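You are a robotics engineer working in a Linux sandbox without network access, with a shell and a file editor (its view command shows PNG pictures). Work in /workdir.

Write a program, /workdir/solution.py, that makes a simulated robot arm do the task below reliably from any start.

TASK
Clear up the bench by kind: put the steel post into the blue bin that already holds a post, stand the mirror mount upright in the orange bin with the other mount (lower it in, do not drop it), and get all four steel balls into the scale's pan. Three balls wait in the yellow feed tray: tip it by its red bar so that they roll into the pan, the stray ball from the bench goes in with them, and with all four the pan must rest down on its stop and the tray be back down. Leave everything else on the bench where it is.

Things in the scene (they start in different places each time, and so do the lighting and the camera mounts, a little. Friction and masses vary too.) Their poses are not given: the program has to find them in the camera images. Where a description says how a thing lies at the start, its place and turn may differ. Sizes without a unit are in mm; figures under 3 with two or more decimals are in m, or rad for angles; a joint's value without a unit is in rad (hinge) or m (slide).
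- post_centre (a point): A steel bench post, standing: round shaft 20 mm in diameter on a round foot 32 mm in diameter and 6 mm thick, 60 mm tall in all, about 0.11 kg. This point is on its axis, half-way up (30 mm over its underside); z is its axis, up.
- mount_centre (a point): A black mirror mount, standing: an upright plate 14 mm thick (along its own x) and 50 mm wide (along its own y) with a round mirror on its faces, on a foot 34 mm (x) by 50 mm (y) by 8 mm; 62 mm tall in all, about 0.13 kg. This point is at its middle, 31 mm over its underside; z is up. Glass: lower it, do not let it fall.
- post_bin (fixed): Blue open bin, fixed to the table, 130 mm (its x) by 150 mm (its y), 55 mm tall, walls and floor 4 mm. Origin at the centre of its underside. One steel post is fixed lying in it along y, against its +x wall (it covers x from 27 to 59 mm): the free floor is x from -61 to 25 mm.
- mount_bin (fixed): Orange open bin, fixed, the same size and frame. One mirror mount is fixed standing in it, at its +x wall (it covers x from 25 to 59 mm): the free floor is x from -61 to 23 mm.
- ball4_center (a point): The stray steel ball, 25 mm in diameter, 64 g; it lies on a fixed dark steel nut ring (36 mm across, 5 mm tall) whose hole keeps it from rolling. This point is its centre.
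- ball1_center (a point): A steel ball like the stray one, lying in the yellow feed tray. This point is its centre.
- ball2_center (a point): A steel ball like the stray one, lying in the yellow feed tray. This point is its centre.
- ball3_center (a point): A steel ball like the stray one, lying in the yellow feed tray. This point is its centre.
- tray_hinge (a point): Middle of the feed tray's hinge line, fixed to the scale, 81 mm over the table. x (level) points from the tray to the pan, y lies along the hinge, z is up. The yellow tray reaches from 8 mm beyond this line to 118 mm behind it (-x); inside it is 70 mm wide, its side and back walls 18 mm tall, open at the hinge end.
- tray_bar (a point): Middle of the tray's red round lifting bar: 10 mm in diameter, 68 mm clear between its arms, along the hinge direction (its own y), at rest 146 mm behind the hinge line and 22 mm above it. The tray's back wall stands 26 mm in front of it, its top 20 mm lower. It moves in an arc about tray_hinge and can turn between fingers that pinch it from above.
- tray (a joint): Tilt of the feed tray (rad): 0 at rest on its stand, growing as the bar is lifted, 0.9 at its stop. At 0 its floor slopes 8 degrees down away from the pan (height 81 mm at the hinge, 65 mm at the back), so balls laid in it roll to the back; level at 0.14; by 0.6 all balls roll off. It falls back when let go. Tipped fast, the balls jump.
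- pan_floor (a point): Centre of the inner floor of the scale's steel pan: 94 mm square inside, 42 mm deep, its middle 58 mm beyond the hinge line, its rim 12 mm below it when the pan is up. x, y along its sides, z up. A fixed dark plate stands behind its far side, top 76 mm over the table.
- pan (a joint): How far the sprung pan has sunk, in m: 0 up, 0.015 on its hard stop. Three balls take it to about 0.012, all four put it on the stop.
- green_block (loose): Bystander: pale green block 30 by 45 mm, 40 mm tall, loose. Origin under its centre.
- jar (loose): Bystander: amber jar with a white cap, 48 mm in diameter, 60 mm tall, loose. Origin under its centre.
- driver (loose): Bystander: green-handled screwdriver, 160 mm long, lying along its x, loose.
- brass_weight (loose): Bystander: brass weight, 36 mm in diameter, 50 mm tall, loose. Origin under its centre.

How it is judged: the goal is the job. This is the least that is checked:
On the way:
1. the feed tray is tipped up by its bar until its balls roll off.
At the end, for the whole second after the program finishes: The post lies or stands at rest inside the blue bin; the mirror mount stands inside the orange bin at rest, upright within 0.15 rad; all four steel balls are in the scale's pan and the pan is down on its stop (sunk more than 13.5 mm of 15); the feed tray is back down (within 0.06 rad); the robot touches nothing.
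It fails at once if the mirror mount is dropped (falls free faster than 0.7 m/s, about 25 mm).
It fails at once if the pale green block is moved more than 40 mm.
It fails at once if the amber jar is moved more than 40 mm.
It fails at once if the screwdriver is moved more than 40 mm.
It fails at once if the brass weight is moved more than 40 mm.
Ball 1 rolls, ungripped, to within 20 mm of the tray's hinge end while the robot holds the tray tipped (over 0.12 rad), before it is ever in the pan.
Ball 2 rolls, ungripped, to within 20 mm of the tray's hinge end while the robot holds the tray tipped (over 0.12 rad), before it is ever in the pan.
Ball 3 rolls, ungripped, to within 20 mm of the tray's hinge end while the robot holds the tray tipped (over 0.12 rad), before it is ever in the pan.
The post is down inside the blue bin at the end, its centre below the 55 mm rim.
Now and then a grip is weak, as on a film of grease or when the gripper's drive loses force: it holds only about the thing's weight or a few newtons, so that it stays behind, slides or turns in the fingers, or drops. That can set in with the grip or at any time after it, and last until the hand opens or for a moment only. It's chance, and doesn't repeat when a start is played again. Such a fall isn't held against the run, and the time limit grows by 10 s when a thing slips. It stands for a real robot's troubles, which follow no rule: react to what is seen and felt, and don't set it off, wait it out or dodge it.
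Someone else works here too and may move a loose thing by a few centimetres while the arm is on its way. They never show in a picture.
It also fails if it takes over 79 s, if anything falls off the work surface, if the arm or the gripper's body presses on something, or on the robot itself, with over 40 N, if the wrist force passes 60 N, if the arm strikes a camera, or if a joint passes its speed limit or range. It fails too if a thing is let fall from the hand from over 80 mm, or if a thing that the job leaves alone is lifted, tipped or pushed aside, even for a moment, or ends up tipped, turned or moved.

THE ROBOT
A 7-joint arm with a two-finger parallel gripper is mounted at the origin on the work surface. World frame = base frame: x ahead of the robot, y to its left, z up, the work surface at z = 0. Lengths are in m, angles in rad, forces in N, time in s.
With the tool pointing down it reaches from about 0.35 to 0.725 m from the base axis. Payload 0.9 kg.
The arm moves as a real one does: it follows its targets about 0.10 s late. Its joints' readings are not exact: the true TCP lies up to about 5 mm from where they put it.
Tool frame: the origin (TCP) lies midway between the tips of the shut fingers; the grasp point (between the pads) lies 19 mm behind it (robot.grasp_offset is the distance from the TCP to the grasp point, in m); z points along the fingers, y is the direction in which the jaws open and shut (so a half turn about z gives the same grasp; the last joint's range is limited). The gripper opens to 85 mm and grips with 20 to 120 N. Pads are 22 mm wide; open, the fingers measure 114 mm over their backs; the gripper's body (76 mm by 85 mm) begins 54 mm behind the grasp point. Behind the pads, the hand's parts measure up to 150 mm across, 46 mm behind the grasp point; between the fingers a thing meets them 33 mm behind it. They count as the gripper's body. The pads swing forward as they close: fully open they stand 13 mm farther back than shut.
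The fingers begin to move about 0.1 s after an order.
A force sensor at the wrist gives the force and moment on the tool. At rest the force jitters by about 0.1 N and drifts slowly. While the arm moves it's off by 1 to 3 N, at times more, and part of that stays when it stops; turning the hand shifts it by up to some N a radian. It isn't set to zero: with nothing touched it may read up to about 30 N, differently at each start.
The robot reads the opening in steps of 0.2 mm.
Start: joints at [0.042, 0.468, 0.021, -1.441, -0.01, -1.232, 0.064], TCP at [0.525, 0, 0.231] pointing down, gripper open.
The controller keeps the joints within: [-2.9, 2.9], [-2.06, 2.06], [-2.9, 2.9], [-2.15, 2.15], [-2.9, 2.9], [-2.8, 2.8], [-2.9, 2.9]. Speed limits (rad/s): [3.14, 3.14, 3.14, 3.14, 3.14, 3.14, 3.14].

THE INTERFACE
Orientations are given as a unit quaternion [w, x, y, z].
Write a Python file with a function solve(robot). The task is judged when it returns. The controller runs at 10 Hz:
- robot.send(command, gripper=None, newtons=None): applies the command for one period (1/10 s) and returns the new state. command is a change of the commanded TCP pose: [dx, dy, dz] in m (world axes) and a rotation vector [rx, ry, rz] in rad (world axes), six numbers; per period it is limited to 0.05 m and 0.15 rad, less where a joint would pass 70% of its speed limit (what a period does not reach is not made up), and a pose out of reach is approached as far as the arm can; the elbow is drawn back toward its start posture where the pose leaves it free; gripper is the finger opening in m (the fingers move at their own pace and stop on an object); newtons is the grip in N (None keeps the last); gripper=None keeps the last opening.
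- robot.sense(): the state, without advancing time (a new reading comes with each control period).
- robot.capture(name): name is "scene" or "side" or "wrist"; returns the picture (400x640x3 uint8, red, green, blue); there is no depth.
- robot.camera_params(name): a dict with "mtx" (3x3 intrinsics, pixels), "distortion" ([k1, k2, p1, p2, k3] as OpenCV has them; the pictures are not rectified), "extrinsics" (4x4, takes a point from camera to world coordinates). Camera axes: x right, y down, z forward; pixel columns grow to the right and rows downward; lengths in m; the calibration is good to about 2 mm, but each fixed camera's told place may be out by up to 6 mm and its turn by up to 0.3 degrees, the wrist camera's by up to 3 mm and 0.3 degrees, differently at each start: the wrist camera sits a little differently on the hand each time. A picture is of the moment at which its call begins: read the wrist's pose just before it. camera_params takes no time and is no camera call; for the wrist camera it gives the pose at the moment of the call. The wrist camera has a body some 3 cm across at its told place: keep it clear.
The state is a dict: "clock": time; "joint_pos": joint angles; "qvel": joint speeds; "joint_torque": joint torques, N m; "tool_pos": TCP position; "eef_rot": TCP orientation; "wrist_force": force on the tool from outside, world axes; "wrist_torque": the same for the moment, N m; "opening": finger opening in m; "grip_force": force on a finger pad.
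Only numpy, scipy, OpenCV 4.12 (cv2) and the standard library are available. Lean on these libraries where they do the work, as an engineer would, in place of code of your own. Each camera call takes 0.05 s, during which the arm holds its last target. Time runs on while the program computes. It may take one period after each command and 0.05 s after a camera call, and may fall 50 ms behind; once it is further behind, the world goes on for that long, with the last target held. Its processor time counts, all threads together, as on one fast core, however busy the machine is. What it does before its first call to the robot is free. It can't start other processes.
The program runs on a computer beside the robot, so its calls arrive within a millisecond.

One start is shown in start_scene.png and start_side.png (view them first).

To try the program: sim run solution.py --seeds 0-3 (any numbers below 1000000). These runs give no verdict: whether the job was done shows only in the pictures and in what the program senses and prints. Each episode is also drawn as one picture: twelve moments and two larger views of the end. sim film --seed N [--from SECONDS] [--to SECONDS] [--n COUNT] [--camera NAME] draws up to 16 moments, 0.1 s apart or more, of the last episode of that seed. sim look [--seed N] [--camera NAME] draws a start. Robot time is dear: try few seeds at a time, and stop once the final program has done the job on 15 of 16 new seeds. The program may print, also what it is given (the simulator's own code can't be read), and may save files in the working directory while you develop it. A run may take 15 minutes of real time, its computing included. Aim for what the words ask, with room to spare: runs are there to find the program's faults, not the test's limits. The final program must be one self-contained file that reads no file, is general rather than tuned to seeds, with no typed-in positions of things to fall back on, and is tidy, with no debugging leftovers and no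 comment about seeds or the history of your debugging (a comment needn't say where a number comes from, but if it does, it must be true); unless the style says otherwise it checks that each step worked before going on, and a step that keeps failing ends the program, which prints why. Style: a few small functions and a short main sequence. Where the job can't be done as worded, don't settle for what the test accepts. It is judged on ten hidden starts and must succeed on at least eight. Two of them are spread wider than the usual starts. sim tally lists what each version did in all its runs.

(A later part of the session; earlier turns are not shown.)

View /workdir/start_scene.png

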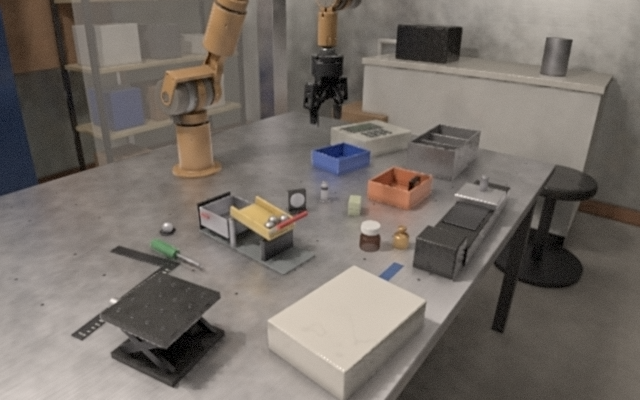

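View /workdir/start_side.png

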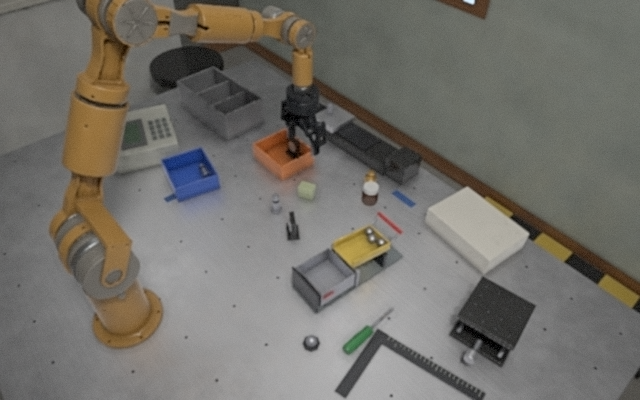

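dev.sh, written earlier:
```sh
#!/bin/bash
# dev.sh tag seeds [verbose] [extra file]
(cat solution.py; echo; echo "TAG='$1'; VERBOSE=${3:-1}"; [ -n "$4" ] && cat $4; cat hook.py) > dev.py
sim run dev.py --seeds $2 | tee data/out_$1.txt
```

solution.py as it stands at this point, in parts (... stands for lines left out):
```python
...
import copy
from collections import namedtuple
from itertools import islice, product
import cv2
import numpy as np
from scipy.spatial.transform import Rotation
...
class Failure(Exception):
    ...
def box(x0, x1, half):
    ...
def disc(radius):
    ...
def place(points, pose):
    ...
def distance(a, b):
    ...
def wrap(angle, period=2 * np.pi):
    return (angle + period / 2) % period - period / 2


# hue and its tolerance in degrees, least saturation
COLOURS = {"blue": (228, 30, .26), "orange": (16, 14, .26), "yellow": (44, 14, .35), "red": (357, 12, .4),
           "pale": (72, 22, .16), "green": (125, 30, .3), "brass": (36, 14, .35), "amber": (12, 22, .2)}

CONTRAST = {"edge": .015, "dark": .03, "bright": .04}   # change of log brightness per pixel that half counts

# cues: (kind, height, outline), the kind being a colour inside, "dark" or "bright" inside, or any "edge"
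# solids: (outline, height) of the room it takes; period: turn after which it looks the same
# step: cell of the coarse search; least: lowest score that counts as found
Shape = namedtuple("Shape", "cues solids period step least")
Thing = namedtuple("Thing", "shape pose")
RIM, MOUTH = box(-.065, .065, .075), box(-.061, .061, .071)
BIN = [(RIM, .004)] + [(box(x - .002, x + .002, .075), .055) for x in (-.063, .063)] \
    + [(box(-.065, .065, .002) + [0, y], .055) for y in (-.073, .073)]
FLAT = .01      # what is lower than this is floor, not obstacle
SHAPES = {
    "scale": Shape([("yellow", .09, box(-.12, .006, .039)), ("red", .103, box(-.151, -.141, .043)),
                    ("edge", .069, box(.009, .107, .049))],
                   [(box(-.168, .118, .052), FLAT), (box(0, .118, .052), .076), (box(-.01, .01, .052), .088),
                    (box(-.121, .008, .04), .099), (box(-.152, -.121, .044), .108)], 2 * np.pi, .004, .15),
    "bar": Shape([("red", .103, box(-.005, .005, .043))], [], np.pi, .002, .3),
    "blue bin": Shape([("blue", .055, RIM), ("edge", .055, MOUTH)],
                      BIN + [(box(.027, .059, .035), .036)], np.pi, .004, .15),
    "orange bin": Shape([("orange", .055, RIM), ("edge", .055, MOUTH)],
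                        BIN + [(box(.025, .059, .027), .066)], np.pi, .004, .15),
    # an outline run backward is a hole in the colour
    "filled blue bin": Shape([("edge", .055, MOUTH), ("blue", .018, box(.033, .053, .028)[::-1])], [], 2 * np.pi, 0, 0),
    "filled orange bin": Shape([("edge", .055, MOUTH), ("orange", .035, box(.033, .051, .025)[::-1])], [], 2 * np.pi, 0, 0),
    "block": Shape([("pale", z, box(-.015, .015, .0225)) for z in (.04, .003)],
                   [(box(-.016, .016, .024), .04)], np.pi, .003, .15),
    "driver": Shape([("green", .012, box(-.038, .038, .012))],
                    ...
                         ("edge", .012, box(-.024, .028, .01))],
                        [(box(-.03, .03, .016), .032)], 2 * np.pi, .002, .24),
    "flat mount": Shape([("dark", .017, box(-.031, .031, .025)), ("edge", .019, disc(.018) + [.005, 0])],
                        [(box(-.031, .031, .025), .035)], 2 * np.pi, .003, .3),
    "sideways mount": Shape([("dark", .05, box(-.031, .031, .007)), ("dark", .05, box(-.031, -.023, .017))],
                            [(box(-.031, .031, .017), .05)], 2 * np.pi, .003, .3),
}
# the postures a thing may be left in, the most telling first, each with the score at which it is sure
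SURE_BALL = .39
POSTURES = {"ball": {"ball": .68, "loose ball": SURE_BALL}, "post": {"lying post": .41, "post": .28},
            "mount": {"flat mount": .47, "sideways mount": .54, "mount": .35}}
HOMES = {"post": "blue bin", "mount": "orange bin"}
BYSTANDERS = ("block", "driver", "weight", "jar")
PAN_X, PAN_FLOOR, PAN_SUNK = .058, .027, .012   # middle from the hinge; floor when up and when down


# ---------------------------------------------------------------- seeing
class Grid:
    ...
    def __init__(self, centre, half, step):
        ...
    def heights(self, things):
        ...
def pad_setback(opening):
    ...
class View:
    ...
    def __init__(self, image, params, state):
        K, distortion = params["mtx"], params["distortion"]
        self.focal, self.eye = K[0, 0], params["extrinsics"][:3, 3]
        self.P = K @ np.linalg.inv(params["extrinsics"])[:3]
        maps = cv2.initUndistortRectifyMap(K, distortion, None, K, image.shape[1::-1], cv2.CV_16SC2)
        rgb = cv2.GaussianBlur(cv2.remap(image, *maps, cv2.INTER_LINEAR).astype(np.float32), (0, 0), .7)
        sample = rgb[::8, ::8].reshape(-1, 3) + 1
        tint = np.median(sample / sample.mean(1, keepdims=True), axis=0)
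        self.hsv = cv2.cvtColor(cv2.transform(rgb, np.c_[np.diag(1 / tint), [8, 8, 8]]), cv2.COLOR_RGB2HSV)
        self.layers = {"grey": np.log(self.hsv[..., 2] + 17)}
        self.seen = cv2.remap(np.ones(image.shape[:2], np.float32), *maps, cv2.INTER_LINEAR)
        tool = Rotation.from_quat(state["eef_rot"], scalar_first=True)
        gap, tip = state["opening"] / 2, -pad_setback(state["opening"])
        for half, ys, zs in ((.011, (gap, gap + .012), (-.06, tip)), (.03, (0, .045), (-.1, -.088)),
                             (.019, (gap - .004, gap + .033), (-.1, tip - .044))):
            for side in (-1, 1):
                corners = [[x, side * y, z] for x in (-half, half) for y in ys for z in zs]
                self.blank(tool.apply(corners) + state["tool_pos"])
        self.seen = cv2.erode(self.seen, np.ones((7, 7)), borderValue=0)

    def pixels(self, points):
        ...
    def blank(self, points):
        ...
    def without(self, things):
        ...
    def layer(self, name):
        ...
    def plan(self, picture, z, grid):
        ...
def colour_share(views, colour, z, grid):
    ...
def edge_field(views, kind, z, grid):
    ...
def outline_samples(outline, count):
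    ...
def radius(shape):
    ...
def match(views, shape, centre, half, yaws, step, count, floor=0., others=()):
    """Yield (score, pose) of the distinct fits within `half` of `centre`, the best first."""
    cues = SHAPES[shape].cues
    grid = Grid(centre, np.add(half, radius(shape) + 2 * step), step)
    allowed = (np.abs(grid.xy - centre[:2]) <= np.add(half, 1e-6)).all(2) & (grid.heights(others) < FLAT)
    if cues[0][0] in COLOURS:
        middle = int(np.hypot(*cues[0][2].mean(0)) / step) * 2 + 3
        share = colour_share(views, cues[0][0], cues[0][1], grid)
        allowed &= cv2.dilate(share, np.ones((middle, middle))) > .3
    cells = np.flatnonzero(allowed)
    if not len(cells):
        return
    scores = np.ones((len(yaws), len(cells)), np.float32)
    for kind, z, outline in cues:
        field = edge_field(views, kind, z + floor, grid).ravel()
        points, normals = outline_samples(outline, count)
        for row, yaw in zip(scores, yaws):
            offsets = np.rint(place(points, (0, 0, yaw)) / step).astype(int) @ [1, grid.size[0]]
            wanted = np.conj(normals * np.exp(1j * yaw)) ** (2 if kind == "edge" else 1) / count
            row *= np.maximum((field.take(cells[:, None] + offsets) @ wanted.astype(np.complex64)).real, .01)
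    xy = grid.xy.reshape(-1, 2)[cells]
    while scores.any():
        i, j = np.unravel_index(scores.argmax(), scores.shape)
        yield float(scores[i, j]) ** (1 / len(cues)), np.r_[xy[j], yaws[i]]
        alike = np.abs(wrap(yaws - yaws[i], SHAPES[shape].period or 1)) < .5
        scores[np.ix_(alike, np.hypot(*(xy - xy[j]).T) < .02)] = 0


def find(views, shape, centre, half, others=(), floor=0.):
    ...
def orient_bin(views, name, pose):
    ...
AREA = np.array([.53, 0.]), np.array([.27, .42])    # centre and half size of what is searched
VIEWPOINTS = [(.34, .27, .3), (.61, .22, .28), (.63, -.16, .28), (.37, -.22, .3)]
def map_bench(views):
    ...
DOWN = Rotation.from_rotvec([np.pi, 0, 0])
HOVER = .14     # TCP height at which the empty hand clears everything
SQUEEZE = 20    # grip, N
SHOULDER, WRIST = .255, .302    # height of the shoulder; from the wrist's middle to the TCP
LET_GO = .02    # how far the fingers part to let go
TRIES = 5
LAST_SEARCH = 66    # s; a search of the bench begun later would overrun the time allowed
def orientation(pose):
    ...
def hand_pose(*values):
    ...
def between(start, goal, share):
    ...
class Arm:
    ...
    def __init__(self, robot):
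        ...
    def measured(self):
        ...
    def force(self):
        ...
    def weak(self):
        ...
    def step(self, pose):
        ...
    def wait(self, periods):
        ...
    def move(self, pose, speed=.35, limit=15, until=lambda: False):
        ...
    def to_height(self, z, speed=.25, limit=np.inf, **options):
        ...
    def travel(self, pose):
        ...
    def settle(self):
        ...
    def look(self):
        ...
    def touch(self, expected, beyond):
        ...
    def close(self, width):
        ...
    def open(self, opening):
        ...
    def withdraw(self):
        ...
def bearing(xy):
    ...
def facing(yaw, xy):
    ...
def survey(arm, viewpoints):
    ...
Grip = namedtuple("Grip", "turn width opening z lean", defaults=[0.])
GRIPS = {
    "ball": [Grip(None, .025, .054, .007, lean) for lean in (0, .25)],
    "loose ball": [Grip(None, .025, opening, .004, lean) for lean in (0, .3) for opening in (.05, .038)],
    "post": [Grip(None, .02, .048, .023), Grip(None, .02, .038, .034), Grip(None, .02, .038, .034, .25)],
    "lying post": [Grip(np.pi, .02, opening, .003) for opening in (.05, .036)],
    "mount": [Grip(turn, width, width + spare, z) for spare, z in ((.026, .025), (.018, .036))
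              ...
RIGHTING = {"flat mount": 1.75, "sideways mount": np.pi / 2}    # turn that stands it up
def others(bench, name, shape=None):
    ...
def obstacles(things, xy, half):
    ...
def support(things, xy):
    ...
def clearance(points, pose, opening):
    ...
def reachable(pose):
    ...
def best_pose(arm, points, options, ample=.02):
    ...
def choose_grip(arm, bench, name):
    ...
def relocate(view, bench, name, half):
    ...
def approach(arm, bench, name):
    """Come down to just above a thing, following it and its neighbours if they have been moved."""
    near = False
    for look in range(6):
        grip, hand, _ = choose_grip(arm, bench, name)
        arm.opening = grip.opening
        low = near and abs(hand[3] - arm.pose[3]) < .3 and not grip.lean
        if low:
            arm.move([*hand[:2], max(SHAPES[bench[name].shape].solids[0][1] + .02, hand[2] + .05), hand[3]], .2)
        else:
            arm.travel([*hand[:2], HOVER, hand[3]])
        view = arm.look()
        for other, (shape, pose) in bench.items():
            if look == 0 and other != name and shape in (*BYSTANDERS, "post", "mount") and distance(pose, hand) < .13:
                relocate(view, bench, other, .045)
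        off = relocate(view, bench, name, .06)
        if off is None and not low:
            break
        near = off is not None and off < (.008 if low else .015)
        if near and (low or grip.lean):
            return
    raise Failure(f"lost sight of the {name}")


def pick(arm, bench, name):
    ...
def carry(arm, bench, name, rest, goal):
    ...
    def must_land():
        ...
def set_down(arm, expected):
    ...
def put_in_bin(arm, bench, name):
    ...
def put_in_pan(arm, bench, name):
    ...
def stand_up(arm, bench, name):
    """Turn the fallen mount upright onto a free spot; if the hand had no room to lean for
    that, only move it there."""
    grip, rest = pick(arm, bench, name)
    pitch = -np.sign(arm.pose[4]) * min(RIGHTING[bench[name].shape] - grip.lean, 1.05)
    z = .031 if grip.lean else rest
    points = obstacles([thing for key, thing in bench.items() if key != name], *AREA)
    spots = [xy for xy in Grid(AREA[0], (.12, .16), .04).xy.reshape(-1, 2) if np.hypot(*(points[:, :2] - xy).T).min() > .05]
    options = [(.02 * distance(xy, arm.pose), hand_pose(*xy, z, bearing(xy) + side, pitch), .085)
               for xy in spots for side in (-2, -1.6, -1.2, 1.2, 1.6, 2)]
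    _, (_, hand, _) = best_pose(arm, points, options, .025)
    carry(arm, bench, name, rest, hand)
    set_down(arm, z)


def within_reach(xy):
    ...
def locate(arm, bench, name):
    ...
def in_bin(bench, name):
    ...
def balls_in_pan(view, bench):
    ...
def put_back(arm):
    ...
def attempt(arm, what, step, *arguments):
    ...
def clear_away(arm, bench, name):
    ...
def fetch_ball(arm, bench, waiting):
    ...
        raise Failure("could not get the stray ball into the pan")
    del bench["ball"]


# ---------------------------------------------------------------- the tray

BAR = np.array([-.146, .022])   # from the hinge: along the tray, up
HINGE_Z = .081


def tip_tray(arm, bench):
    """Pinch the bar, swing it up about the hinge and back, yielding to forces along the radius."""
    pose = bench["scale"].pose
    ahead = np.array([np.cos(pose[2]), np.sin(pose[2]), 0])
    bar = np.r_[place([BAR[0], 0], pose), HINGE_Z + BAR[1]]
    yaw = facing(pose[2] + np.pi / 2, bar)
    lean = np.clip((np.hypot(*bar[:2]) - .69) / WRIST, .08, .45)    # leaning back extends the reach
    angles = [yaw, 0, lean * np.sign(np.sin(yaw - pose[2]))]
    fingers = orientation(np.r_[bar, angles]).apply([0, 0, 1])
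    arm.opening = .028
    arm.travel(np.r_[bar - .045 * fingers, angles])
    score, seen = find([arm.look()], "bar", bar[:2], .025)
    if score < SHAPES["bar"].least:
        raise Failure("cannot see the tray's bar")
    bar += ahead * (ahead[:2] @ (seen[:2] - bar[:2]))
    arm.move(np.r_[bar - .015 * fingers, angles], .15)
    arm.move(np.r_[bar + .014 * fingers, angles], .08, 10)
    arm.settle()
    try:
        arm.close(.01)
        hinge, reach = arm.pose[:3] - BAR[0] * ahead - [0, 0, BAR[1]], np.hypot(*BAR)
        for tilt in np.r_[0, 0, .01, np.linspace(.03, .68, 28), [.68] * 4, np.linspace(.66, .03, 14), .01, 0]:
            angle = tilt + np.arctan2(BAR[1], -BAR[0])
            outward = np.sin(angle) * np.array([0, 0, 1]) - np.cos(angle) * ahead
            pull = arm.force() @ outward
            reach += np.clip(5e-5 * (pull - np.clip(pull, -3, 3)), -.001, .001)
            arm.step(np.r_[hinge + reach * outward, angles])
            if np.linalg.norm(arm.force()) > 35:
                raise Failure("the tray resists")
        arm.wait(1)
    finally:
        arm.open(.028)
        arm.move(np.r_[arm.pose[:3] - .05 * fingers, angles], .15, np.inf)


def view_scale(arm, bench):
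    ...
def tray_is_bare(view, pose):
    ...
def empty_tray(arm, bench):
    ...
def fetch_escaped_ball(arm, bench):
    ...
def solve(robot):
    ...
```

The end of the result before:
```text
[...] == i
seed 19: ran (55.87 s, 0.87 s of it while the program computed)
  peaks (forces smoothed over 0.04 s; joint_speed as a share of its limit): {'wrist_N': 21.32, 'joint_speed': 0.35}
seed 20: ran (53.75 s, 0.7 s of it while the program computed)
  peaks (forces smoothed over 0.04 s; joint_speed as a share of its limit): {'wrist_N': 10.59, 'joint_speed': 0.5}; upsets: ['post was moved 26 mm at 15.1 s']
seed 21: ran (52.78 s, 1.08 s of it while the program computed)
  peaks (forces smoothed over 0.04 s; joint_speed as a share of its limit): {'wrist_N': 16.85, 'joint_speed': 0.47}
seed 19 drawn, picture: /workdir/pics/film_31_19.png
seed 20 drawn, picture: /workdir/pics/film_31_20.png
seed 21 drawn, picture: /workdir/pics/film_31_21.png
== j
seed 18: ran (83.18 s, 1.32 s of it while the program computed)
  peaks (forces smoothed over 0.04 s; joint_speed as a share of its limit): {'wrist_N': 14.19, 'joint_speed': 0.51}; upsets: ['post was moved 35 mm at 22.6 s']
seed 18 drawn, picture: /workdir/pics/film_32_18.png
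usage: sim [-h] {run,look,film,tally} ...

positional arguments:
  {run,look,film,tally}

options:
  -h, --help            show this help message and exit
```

```bash
cd /workdir && python3 - <<'E'
s=open('solution.py').read()
def r(a,b):
    global s
    assert s.count(a)==1,a
    s=s.replace(a,b)
r('''    "filled blue bin": Shape([("edge", .055, MOUTH), ("blue", .018, box(.033, .053, .028)[::-1])], [], 2 * np.pi, 0, 0),
    "filled orange bin": Shape([("edge", .055, MOUTH), ("orange", .035, box(.033, .051, .025)[::-1])], [], 2 * np.pi, 0, 0),
''','''    "filled blue bin": Shape([("edge", .055, MOUTH), ("blue", .018, box(.033, .053, .028)[::-1])],
                             [], 2 * np.pi, 0, 0),
    "filled orange bin": Shape([("edge", .055, MOUTH), ("orange", .035, box(.033, .051, .025)[::-1])],
                               [], 2 * np.pi, 0, 0),
''')
r('''# the postures a thing may be left in, the most telling first, each with the score at which it is sure
SURE_BALL = .39
''','''SURE_BALL = .39
# the postures a thing may be left in, the most telling first, each with the score at which it is sure
''')
r('''    spots = [xy for xy in Grid(AREA[0], (.12, .16), .04).xy.reshape(-1, 2) if np.hypot(*(points[:, :2] - xy).T).min() > .05]
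''','''    spots = [xy for xy in Grid(AREA[0], (.12, .16), .04).xy.reshape(-1, 2)
             if np.hypot(*(points[:, :2] - xy).T).min() > .05]
''')
r('''(gap - .004, gap + .033), (-.1, tip - .044))):''','''(gap - .004, gap + .033), (-.1, tip - .044))):    # pad, palm, knuckle''')
r('''    if cues[0][0] in COLOURS:
''','''    if cues[0][0] in COLOURS:    # search only where the colour shows
''')
r('for look in range(6):','for turn in range(6):'); r('if look == 0 and','if turn == 0 and')
open('solution.py','w').write(s)
E
awk 'length>120' solution.py; cat data/out_d.txt | grep -E "seed 1[234]:|bar " ; ls; cat steps.py
```

```text
seed 12: ran (51.14 s, 0.79 s of it while the program computed)
      t=40.3 shot13 bar 0.83 [ 0.7111 -0.1632 -0.1155] [-1. -3.]
      t=49.8 shot14 bar 0.63 [ 0.7101 -0.1612 -0.1155] [-2. -1.]
seed 13: ran (53.9 s, 0.85 s of it while the program computed)
      t=43.0 shot15 bar 0.77 [ 0.7408 -0.136  -0.1155] [-2.  5.]
      t=52.6 shot16 bar 0.52 [ 0.7408 -0.134  -0.1328] [-2.  7.]
seed 14: ran (55.8 s, 1.2 s of it while the program computed)
      t=44.1 shot16 bar 0.72 [ 0.7468 -0.195   0.0578] [ 0. -1.]
      t=54.5 shot17 bar 0.55 [ 0.7448 -0.193   0.0404] [-2.  1.]
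data
dev.py
dev.sh
dev2.py
dev3.py
exp1.py
exp2.py
exp3.py
fk.py
hook.py
ld.py
m.png
m2.png
m3.png
pics
probe.py
probe2.py
shots.py
solution.py
start_scene.png
start_side.png
steps.py
t1.py
t10.py
t2.py
t3.py
t4.py
t5.py
t6.py
t7.py
t8.py
t9.py
v1.py
vis.py
import pickle,sys,numpy as np
np.set_printoptions(precision=1,suppress=True,linewidth=200,floatmode='fixed')
L=pickle.load(open(sys.argv[1],'rb')); a,b=map(float,sys.argv[2:4])
f0=L['steps'][0][2]['wrist_force']
for c,k,s in L['steps']:
    if a<=s['clock']<=b: print(f"{s['clock']:.2f}",np.array(c[:3])*1e3,s['tool_pos']*1e3,'F',s['wrist_force']-f0,k['gripper'],f"{s['opening']*1e3:.1f} g{s['grip_force']:.1f}")
```

```bash
cd /workdir && sim film --seed 13 --from 45.6 --to 48.6 --n 16 --camera side; f=$(grep -A3 "seed 13: ran" data/out_d.txt | grep -o 'data/run.*pkl'); python3 steps.py $f 44 51.5
```

```text
picture: /workdir/pics/part_2_13.png
44.05 [ 0.6 -0.1 -3.6] [ 741.9 -140.9   93.7] F [1.0 0.3 0.2] 0.028 28.1 g0.0
44.15 [ 0.2 -0.0 -1.2] [ 742.4 -140.9   90.4] F [ 0.6 -0.1  0.3] 0.028 28.1 g0.0
44.25 [0.0 0.0 0.0] [ 742.7 -141.0   89.4] F [0.6 0.2 0.2] 0.028 28.1 g0.0
44.35 [0.0 0.0 0.0] [ 742.6 -141.0   88.6] F [0.2 0.1 0.2] 0.028 28.1 g0.0
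44.45 [0.0 0.0 0.0] [ 742.4 -141.0   87.8] F [ 0.8 -0.3  0.1] 0.0 28.1 g0.0
44.55 [0.0 0.0 0.0] [ 742.8 -141.0   87.3] F [11.2 -2.2 -0.5] 0.0 14.7 g5.2
44.65 [0.0 0.0 0.0] [ 745.3 -141.4   88.7] F [ 5.7 -0.9 -1.4] 0.0 9.0 g21.0
44.75 [0.0 0.0 0.0] [ 745.3 -141.4   88.7] F [ 6.1 -0.9 -1.4] 0.0 9.0 g21.0
44.85 [ 0.1 -0.0  0.0] [ 745.3 -141.3   88.8] F [ 5.9 -0.8 -1.4] 0.0 9.0 g21.0
44.95 [ 0.1 -0.0  0.0] [ 745.3 -141.3   88.7] F [ 5.3 -0.6 -1.4] 0.0 9.0 g21.0
45.05 [-0.1  0.0  1.5] [ 745.3 -141.3   88.9] F [ 6.1 -0.9 -1.8] 0.0 9.0 g21.0
45.15 [-0.4  0.0  2.9] [ 745.0 -141.2   90.5] F [ 5.9 -1.1 -1.8] 0.0 9.0 g21.0
45.25 [-0.6  0.1  3.5] [ 744.5 -141.2   93.4] F [ 5.6 -1.2 -2.2] 0.0 9.0 g20.9
45.35 [-0.7  0.1  3.5] [ 743.9 -141.1   96.8] F [ 5.1 -0.7 -2.5] 0.0 9.0 g20.9
45.45 [-0.8  0.1  3.5] [ 743.1 -141.0  100.5] F [ 5.7 -0.4 -1.8] 0.0 9.0 g20.9
45.55 [-0.8  0.1  3.5] [ 742.2 -140.9  104.2] F [ 6.2 -1.1 -1.8] 0.0 9.0 g20.8
45.65 [-0.9  0.1  3.5] [ 741.2 -140.8  107.8] F [ 6.0 -0.5 -1.5] 0.0 9.0 g20.8
45.75 [-1.0  0.1  3.4] [ 740.2 -140.6  111.4] F [ 5.8 -1.0 -1.7] 0.0 9.0 g20.7
45.85 [-1.1  0.1  3.4] [ 739.0 -140.5  114.9] F [ 6.0 -0.8 -1.5] 0.0 9.0 g20.7
45.95 [-1.2  0.2  3.4] [ 737.8 -140.3  118.5] F [ 5.7 -1.1 -0.7] 0.0 9.0 g20.7
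46.05 [-1.2  0.2  3.4] [ 736.4 -140.2  122.0] F [ 6.1 -0.8 -1.6] 0.0 9.0 g20.6
46.15 [-1.3  0.2  3.3] [ 735.1 -140.0  125.5] F [ 6.3 -0.8 -1.2] 0.0 9.0 g20.6
46.25 [-1.4  0.2  3.3] [ 733.5 -139.8  129.0] F [ 6.3 -0.8 -0.4] 0.0 9.0 g20.6
46.35 [-1.5  0.2  3.3] [ 732.0 -139.6  132.5] F [ 5.7 -0.7 -0.5] 0.0 9.0 g20.6
46.45 [-1.6  0.2  3.2] [ 730.3 -139.4  135.9] F [ 5.5 -0.6  0.2] 0.0 9.0 g20.6
46.55 [-1.7  0.2  3.2] [ 728.6 -139.2  139.1] F [ 5.5 -0.3  0.3] 0.0 9.0 g20.6
46.65 [-1.7  0.2  3.1] [ 726.8 -139.0  142.4] F [ 5.4 -0.0  0.6] 0.0 9.0 g20.5
46.75 [-1.8  0.2  3.1] [ 724.9 -138.7  145.5] F [ 5.2 -0.6  1.4] 0.0 9.0 g20.6
46.85 [-1.9  0.2  3.1] [ 723.0 -138.5  148.5] F [ 5.2 -0.5  0.9] 0.0 9.0 g20.6
46.95 [-2.0  0.3  3.0] [ 721.2 -138.2  151.4] F [ 4.9 -0.6  0.4] 0.0 9.0 g20.5
47.05 [-2.1  0.3  3.0] [ 719.2 -138.0  154.4] F [ 4.8 -1.1  0.2] 0.0 9.0 g20.5
47.15 [-2.1  0.3  2.9] [ 717.1 -137.7  157.3] F [ 4.8 -1.2  0.8] 0.0 9.0 g20.5
47.25 [-2.2  0.3  2.9] [ 714.9 -137.4  160.2] F [ 4.0 -0.7  1.1] 0.0 9.0 g20.4
47.35 [-2.3  0.3  2.8] [ 712.7 -137.2  163.0] F [ 4.1 -0.4  0.8] 0.0 9.0 g20.3
47.45 [-2.3  0.3  2.7] [ 710.4 -136.9  165.8] F [ 4.7 -0.1  1.2] 0.0 9.0 g20.3
47.55 [-2.4  0.3  2.7] [ 708.0 -136.6  168.5] F [ 3.9 -0.0  1.3] 0.0 9.0 g20.3
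47.65 [-2.5  0.3  2.6] [ 705.6 -136.3  171.3] F [ 4.8 -0.1  1.3] 0.0 9.0 g20.2
47.75 [-2.5  0.3  2.6] [ 703.0 -136.0  174.0] F [ 4.8 -0.3  1.4] 0.0 9.0 g20.2
47.85 [-2.6  0.3  2.5] [ 700.4 -135.7  176.6] F [ 4.5 -0.7  1.8] 0.0 9.0 g20.2
47.95 [ 0.0 -0.0  0.0] [ 698.2 -135.4  178.7] F [4.0 0.1 1.8] 0.0 9.0 g20.1
48.05 [ 0.0 -0.0  0.0] [ 698.0 -135.4  178.9] F [ 3.9 -0.9  1.7] 0.0 9.0 g20.1
48.15 [ 0.0 -0.0  0.0] [ 698.1 -135.3  178.8] F [ 3.8 -1.4  1.7] 0.0 9.0 g20.2
48.25 [ 0.0 -0.0  0.0] [ 698.3 -135.3  178.7] F [ 3.8 -1.8  1.6] 0.0 9.0 g20.2
48.35 [ 2.2 -0.3 -2.0] [ 698.4 -135.4  178.7] F [ 2.7 -1.6  0.7] 0.0 9.0 g20.1
48.45 [ 5.1 -0.7 -5.1] [ 700.2 -135.6  176.9] F [ 0.7 -1.9  0.4] 0.0 9.0 g20.1
48.55 [ 4.9 -0.6 -5.4] [ 705.7 -136.2  171.5] F [ 1.4 -1.2  1.0] 0.0 9.0 g20.2
48.65 [ 4.6 -0.6 -5.6] [ 711.0 -136.9  165.4] F [ 2.0 -1.7  1.3] 0.0 9.0 g20.3
48.75 [ 4.3 -0.6 -5.8] [ 715.7 -137.5  159.4] F [ 1.9 -1.6  2.0] 0.0 9.0 g20.4
48.85 [ 4.0 -0.5 -6.0] [ 719.9 -138.0  153.6] F [ 2.6 -0.8  1.4] 0.0 9.0 g20.4
48.95 [ 3.7 -0.5 -6.2] [ 723.7 -138.5  147.6] F [ 2.0 -0.3  1.9] 0.0 9.0 g20.5
49.05 [ 3.4 -0.4 -6.4] [ 727.5 -138.9  141.1] F [ 2.1 -1.4  0.7] 0.0 9.0 g20.6
49.15 [ 3.1 -0.4 -6.6] [ 730.9 -139.3  134.6] F [ 1.8 -1.1  1.3] 0.0 9.0 g20.7
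49.25 [ 2.8 -0.4 -6.7] [ 734.0 -139.7  127.9] F [ 2.1 -1.0  1.8] 0.0 9.0 g20.8
49.35 [ 2.5 -0.3 -6.8] [ 736.8 -140.1  121.2] F [2.4 0.0 0.8] 0.0 9.0 g20.8
49.45 [ 2.1 -0.3 -7.0] [ 739.2 -140.3  114.3] F [ 1.6 -0.7  0.3] 0.0 9.0 g20.9
49.55 [ 1.8 -0.2 -7.1] [ 741.3 -140.6  107.4] F [ 1.9 -0.1  0.4] 0.0 9.0 g21.0
49.65 [ 1.5 -0.2 -7.1] [ 743.1 -140.8  100.3] F [ 0.7 -0.7 -0.0] 0.0 9.0 g21.1
49.75 [ 0.5 -0.1 -3.0] [ 744.4 -141.0   94.0] F [ 1.2 -0.4 -0.6] 0.0 9.0 g21.2
49.85 [ 0.2 -0.0 -1.5] [ 745.0 -141.1   91.1] F [-0.1 -0.0  0.7] 0.0 9.0 g21.2
49.95 [0.0 0.0 0.0] [ 745.1 -141.0   90.2] F [-1.2  0.4 -0.0] 0.0 9.0 g21.1
50.05 [0.0 0.0 0.0] [ 745.1 -141.1   90.2] F [-2.4  0.7 -0.2] 0.028 9.0 g21.2
50.15 [0.0 0.0 0.0] [ 746.4 -141.2   90.5] F [0.4 0.5 0.4] 0.028 22.3 g0.0
50.25 [0.0 0.0 0.0] [ 746.4 -141.3   90.4] F [0.2 0.4 0.0] 0.028 28.1 g0.0
50.35 [-0.3  0.0  2.1] [ 746.4 -141.4   90.4] F [0.3 0.3 0.2] 0.028 28.1 g0.0
50.45 [-1.0  0.1  6.2] [ 745.3 -141.2   90.9] F [ 0.5 -0.2 -0.6] 0.028 28.1 g0.0
50.55 [-1.7  0.2 10.3] [ 743.4 -141.1   97.0] F [ 0.9 -0.1 -0.7] 0.028 28.1 g0.0
50.65 [-2.1  0.3 12.3] [ 740.9 -141.0  108.0] F [-0.0  0.4 -0.8] 0.028 28.1 g0.0
50.75 [-1.7  0.2 10.3] [ 739.3 -140.9  121.3] F [1.1 1.4 0.3] 0.028 28.1 g0.0
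50.85 [-1.0  0.1  6.2] [ 738.4 -141.0  132.3] F [0.8 0.5 0.3] 0.028 28.1 g0.0
50.95 [-0.3  0.0  2.1] [ 737.6 -140.9  138.2] F [0.4 0.4 0.1] 0.028 28.1 g0.0
51.05 [0.0 0.0 0.6] [ 737.1 -140.6  139.7] F [0.7 0.5 0.2] 0.028 28.1 g0.0
51.15 [0.0 0.0 0.6] [ 736.8 -140.4  139.8] F [ 0.6  0.7 -0.0] 0.028 28.1 g0.0
51.25 [0.0 0.0 0.0] [ 736.1 -139.5  142.7] F [-0.4  0.8 -1.0] 0.028 28.1 g0.0
51.35 [0.0 0.0 0.0] [ 736.9 -139.7  147.3] F [-0.1  1.0  0.3] 0.028 28.1 g0.0
51.45 [0.0 0.0 0.0] [ 738.6 -141.4  147.2] F [ 1.8  0.7 -0.8] 0.028 28.1 g0.0
```

View /workdir/pics/part_2_13.png

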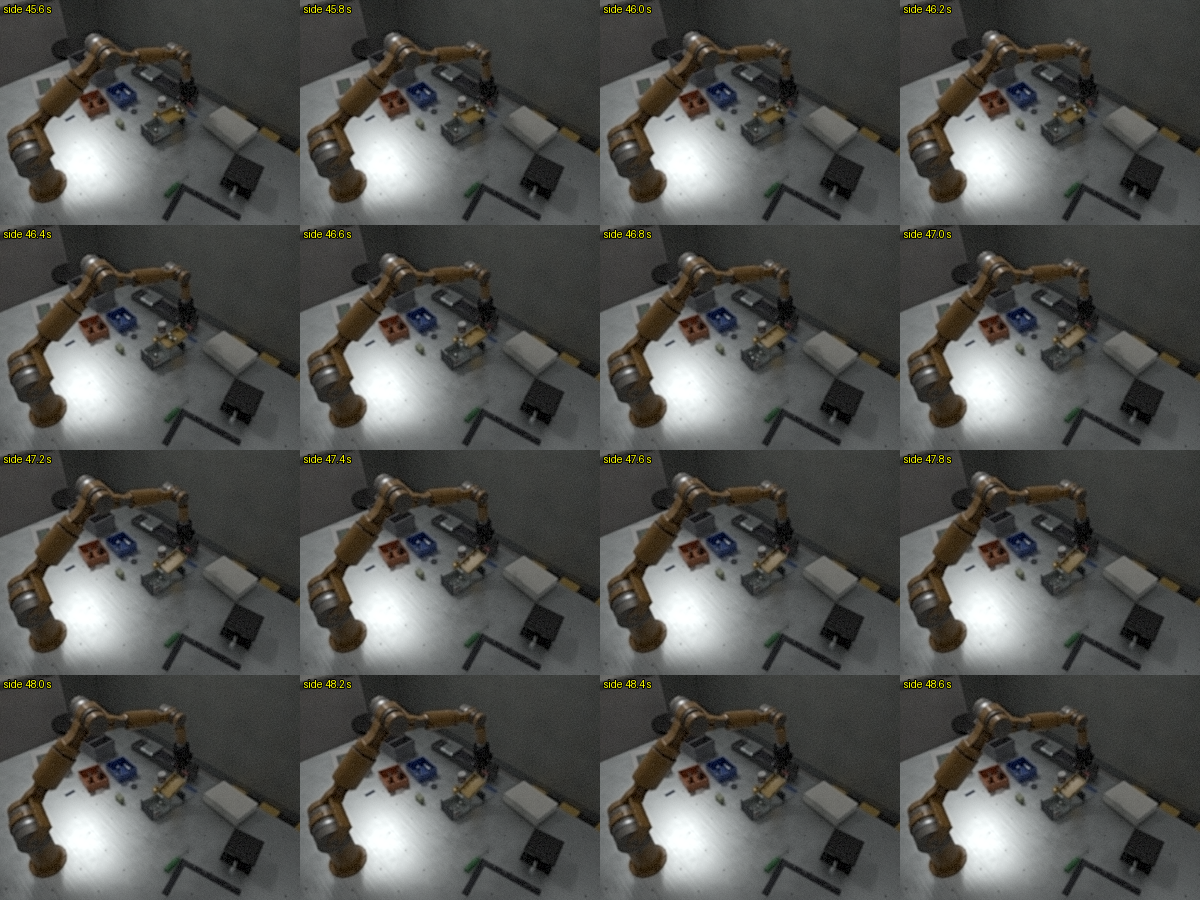

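```bash
cd /workdir && python3 - <<'E'
s=open('solution.py').read()
def r(a,b):
    global s
    assert s.count(a)==1,a
    s=s.replace(a,b)
r('''HINGE_Z = .081
''','''HINGE_Z = .081
# tilt in each period: up to level, slowly on while the balls roll off, up to the top and back down
TILTS = np.interp(np.arange(77), [1, 2, 7, 33, 53, 58, 59, 73, 75], [0, .01, .12, .27, .66, .66, .64, .03, 0])
''')
r('for tilt in np.r_[0, 0, .01, np.linspace(.03, .68, 28), [.68] * 4, np.linspace(.66, .03, 14), .01, 0]:','for tilt in TILTS:')
r('''                raise Failure("the tray resists")
        arm.wait(1)
''','''                raise Failure("the tray resists")
''')
open('solution.py','w').write(s)
E
cat > exp4.py <<'E'
def solve(robot):
    arm = Arm(robot)
    bench = map_bench([arm.look()] + survey(arm, VIEWPOINTS))
    print(empty_tray(arm, bench))
E
./dev.sh k 13 0 exp4.py; sim tally | tail -3
```

```text
seed 13: ran (21.67 s, 0.53 s of it while the program computed)
  peaks (forces smoothed over 0.04 s; joint_speed as a share of its limit): {'wrist_N': 9.24, 'joint_speed': 0.44}; upsets: ['post was moved 32 mm at 20.0 s']
  printed:
    data/run_k_544191237.pkl
      pan 3 [(0.62, 29), (0.62, 32), (0.58, 3), (0.56, 37), (0.25, 39), (0.24, 19)]
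    3
seed 13 drawn, picture: /workdir/pics/film_33_13.png
1 run
version 12, dev3.py: 1 runs, on seeds 18; peak wrist force 14 N, highest fall 76 mm, largest shift of a thing to be left alone 0 mm
version 13, dev.py: 1 runs, on seeds 13; peak wrist force 9 N, highest fall 62 mm, largest shift of a thing to be left alone 0 mm
The program as it stands hasn't run.
```

```bash
cd /workdir && sim run solution.py --seeds 100-103; sim tally | tail -2
```

```text
seed 100: ran (56.58 s, 1.38 s of it while the program computed)
  peaks (forces smoothed over 0.04 s; joint_speed as a share of its limit): {'wrist_N': 15.74, 'joint_speed': 0.43}
  printed:
    done
seed 101: ran (53.48 s, 2.38 s of it while the program computed)
  peaks (forces smoothed over 0.04 s; joint_speed as a share of its limit): {'wrist_N': 16.04, 'joint_speed': 0.44}
  printed:
    done
seed 102: ran (55.6 s, 1.6 s of it while the program computed)
  peaks (forces smoothed over 0.04 s; joint_speed as a share of its limit): {'wrist_N': 15.93, 'joint_speed': 0.45}; upsets: ['post was moved 26 mm at 8.6 s']
  printed:
    done
seed 103: ran (62.92 s, 1.47 s of it while the program computed)
  peaks (forces smoothed over 0.04 s; joint_speed as a share of its limit): {'wrist_N': 12.05, 'joint_speed': 0.35}; upsets: ['post was moved 18 mm at 8.2 s']
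  printed:
    post: the grip went weak
    done
seed 100 drawn, picture: /workdir/pics/film_37_100.png
seed 101 drawn, picture: /workdir/pics/film_37_101.png
seed 102 drawn, picture: /workdir/pics/film_37_102.png
seed 103 drawn, picture: /workdir/pics/film_37_103.png
4 run
version 13, dev.py: 1 runs, on seeds 13; peak wrist force 9 N, highest fall 62 mm, largest shift of a thing to be left alone 0 mm
version 14, solution.py as it stands: 4 runs, on seeds 100-103; peak wrist force 16 N, highest fall 81 mm, largest shift of a thing to be left alone 0 mm
```

View /workdir/pics/film_37_100.png

View /workdir/pics/film_37_103.png

```bash
cd /workdir && sim film -h; sim film --seed 100 --from 47.6 --to 52.1 --n 16 --camera wrist
```

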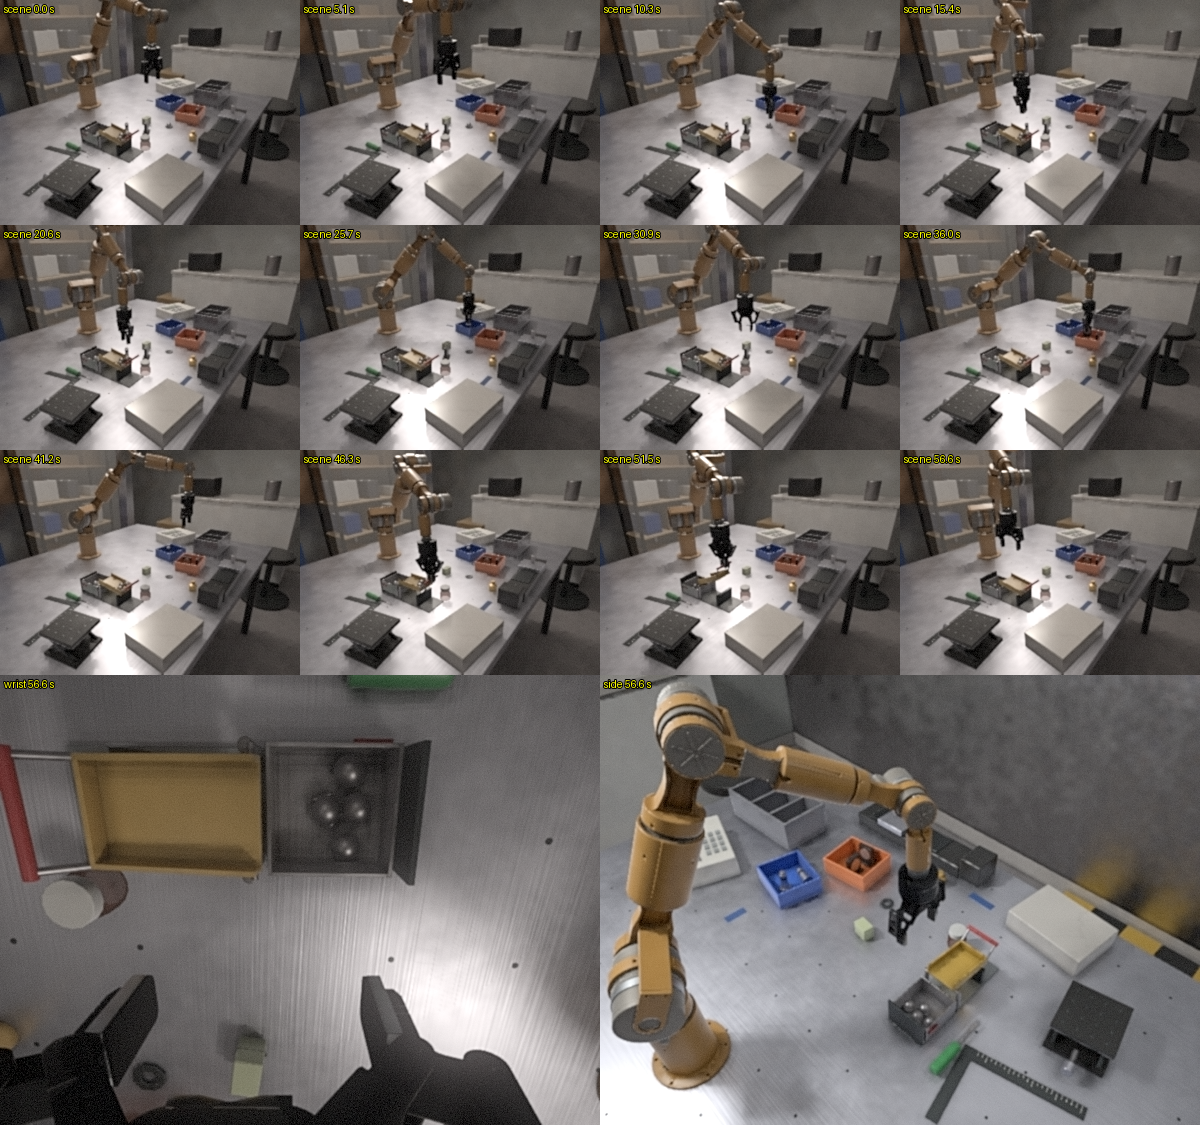

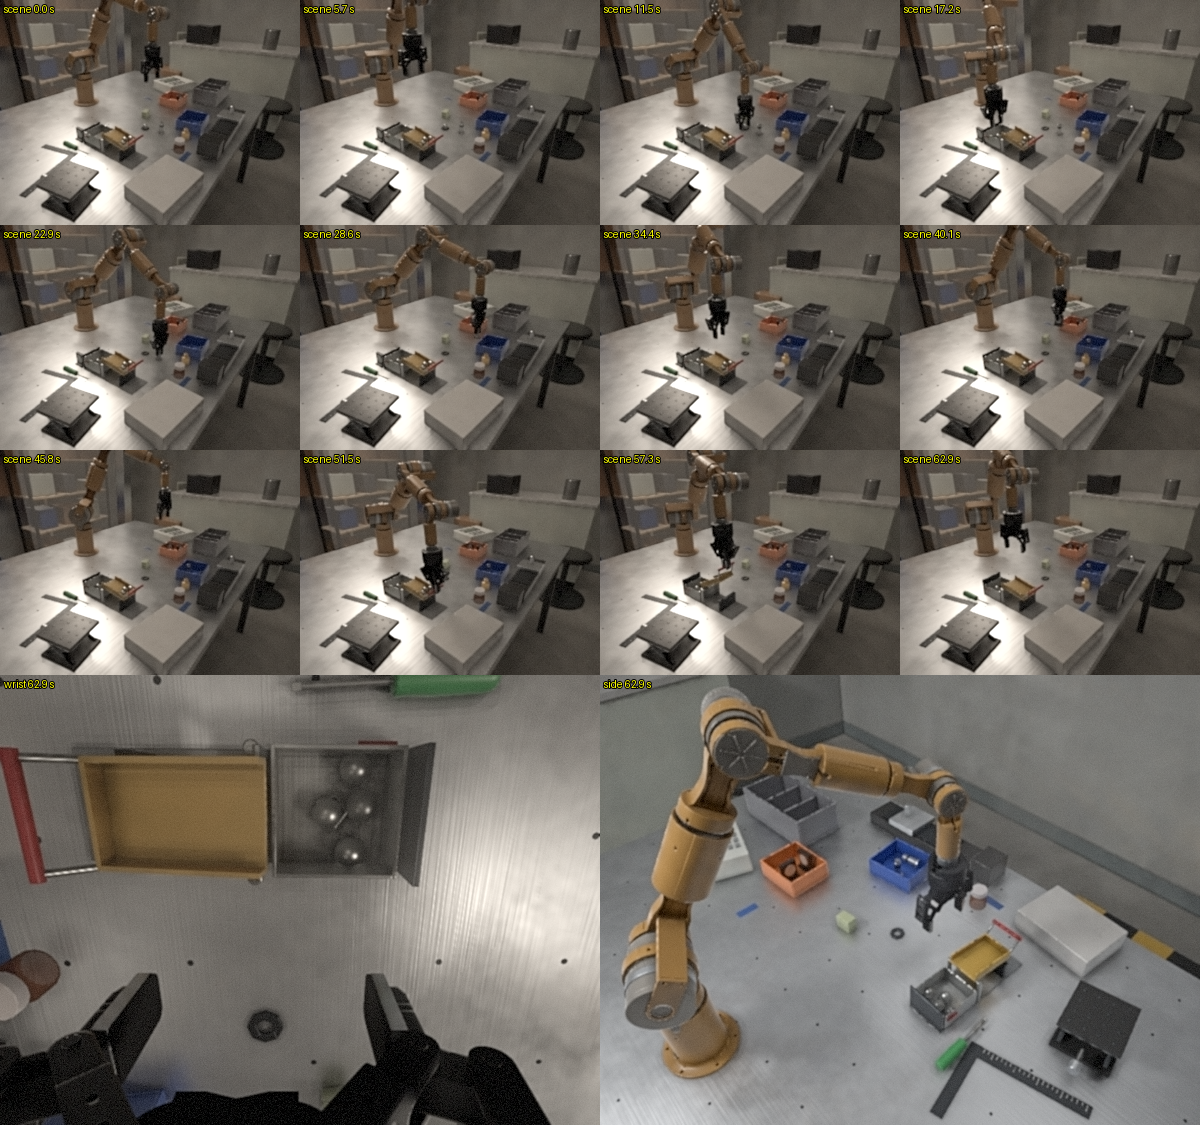

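```text
usage: sim film [-h] [--seed SEED] [--from START] [--to STOP] [--n N]
                [--camera CAMERA]

options:
  -h, --help       show this help message and exit
  --seed SEED
  --from START
  --to STOP
  --n N
  --camera CAMERA
picture: /workdir/pics/part_3_100.png
```

```bash
cd /workdir && python3 - <<'E'
import cv2,numpy as np
fs=['33_13','37_100','37_101','37_102','37_103']
rows=[]
for f in fs:
    im=cv2.imread(f'pics/film_{f}.png')
    a=cv2.resize(im[715:915,240:440],None,fx=1.6,fy=1.6,interpolation=cv2.INTER_CUBIC)
    b=cv2.resize(im[925:1075,860:1010],(320,320),interpolation=cv2.INTER_CUBIC)
    rows.append(np.vstack([a,b]))
cv2.imwrite('m.png',cv2.convertScaleAbs(np.hstack(rows),alpha=1.5))
E
```

View /workdir/m.png

View /workdir/pics/part_3_100.png

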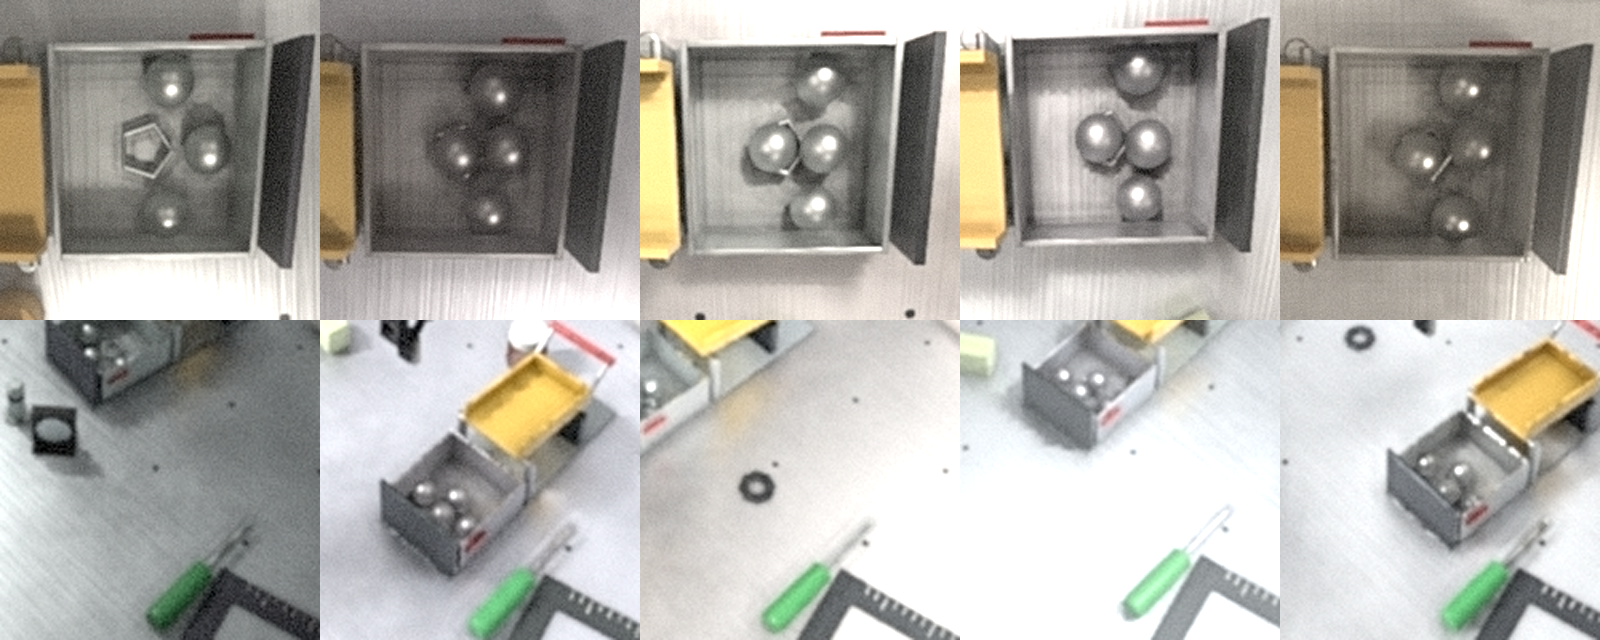

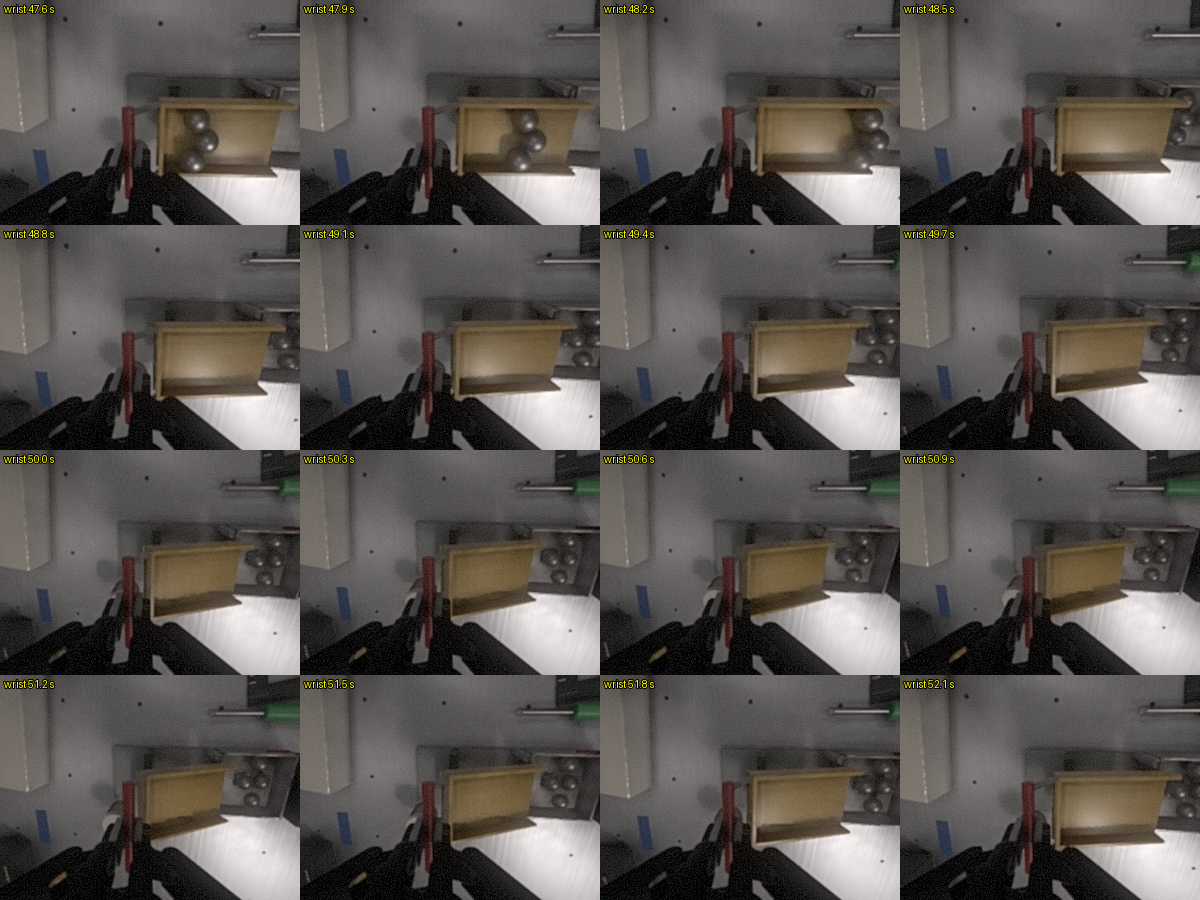

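```bash
cd /workdir && cat exp1.py | head -50; cat > exp5.py <<'E'
def solve(robot):
    arm = Arm(robot)
    bench = map_bench([arm.look()] + survey(arm, VIEWPOINTS))
    fetch_ball(arm, bench, 0)
    print(empty_tray(arm, bench))
E
for s in 100 101; do (cat solution.py exp5.py; echo "TAG=$s") > e$s.py; sim run e$s.py --seeds $s | head -5; done; sim tally | tail -4
```

```text
def solve(robot):
    arm = Arm(robot)
    bench = map_bench([arm.look()] + survey(arm, VIEWPOINTS))
    for name in ("ball","post","mount"):
        grip,rest=pick(arm,bench,name)
        pts=obstacles(others(bench,name),*AREA)
        spots=Grid(AREA[0]-[.04,0],.12,.02).xy.reshape(-1,2)
        spot=max(spots,key=lambda p:np.hypot(*(pts[:,:2]-p).T).min())
        if name=="mount":
            yaw=facing(0.3,spot)
            carry(arm,bench,name,rest,(*spot,yaw,0)); arm.move([*spot,.06,yaw,-.8]); arm.touch(.03); arm.withdraw()
        else:
            carry(arm,bench,name,rest,(*(spot-[0,.04]),arm.pose[3],0)); arm.to_height(rest+.07)
            for k in range(5):
                if k==1: arm.holding=None; arm.opening=.05
                arm.step(arm.pose+hand_pose(0,.012))
            arm.withdraw()
        try: locate(arm,bench,name)
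        except Failure as e: print(e)
        print(name,bench[name])
        for k in range(2):
            arm.travel([*bench[name].pose[:2],HOVER-.05*k,arm.pose[3]]); relocate(arm.look(),bench,name,.06)
    survey(arm,VIEWPOINTS)
seed 100: ran (33.57 s, 1.27 s of it while the program computed)
  peaks (forces smoothed over 0.04 s; joint_speed as a share of its limit): {'wrist_N': 9.94, 'joint_speed': 0.4}
  printed:
    4
seed 100 drawn, picture: /workdir/pics/film_38_100.png
seed 101: ran (31.92 s, 0.92 s of it while the program computed)
  peaks (forces smoothed over 0.04 s; joint_speed as a share of its limit): {'wrist_N': 16.04, 'joint_speed': 0.38}
  printed:
    4
seed 101 drawn, picture: /workdir/pics/film_39_101.png
version 13, dev.py: 1 runs, on seeds 13; peak wrist force 9 N, highest fall 62 mm, largest shift of a thing to be left alone 0 mm
version 14, solution.py as it stands: 4 runs, on seeds 100-103; peak wrist force 16 N, highest fall 81 mm, largest shift of a thing to be left alone 0 mm
version 15, e100.py: 1 runs, on seeds 100; peak wrist force 10 N, highest fall 66 mm, largest shift of a thing to be left alone 0 mm
version 16, e101.py: 1 runs, on seeds 101; peak wrist force 16 N, highest fall 67 mm, largest shift of a thing to be left alone 0 mm
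```

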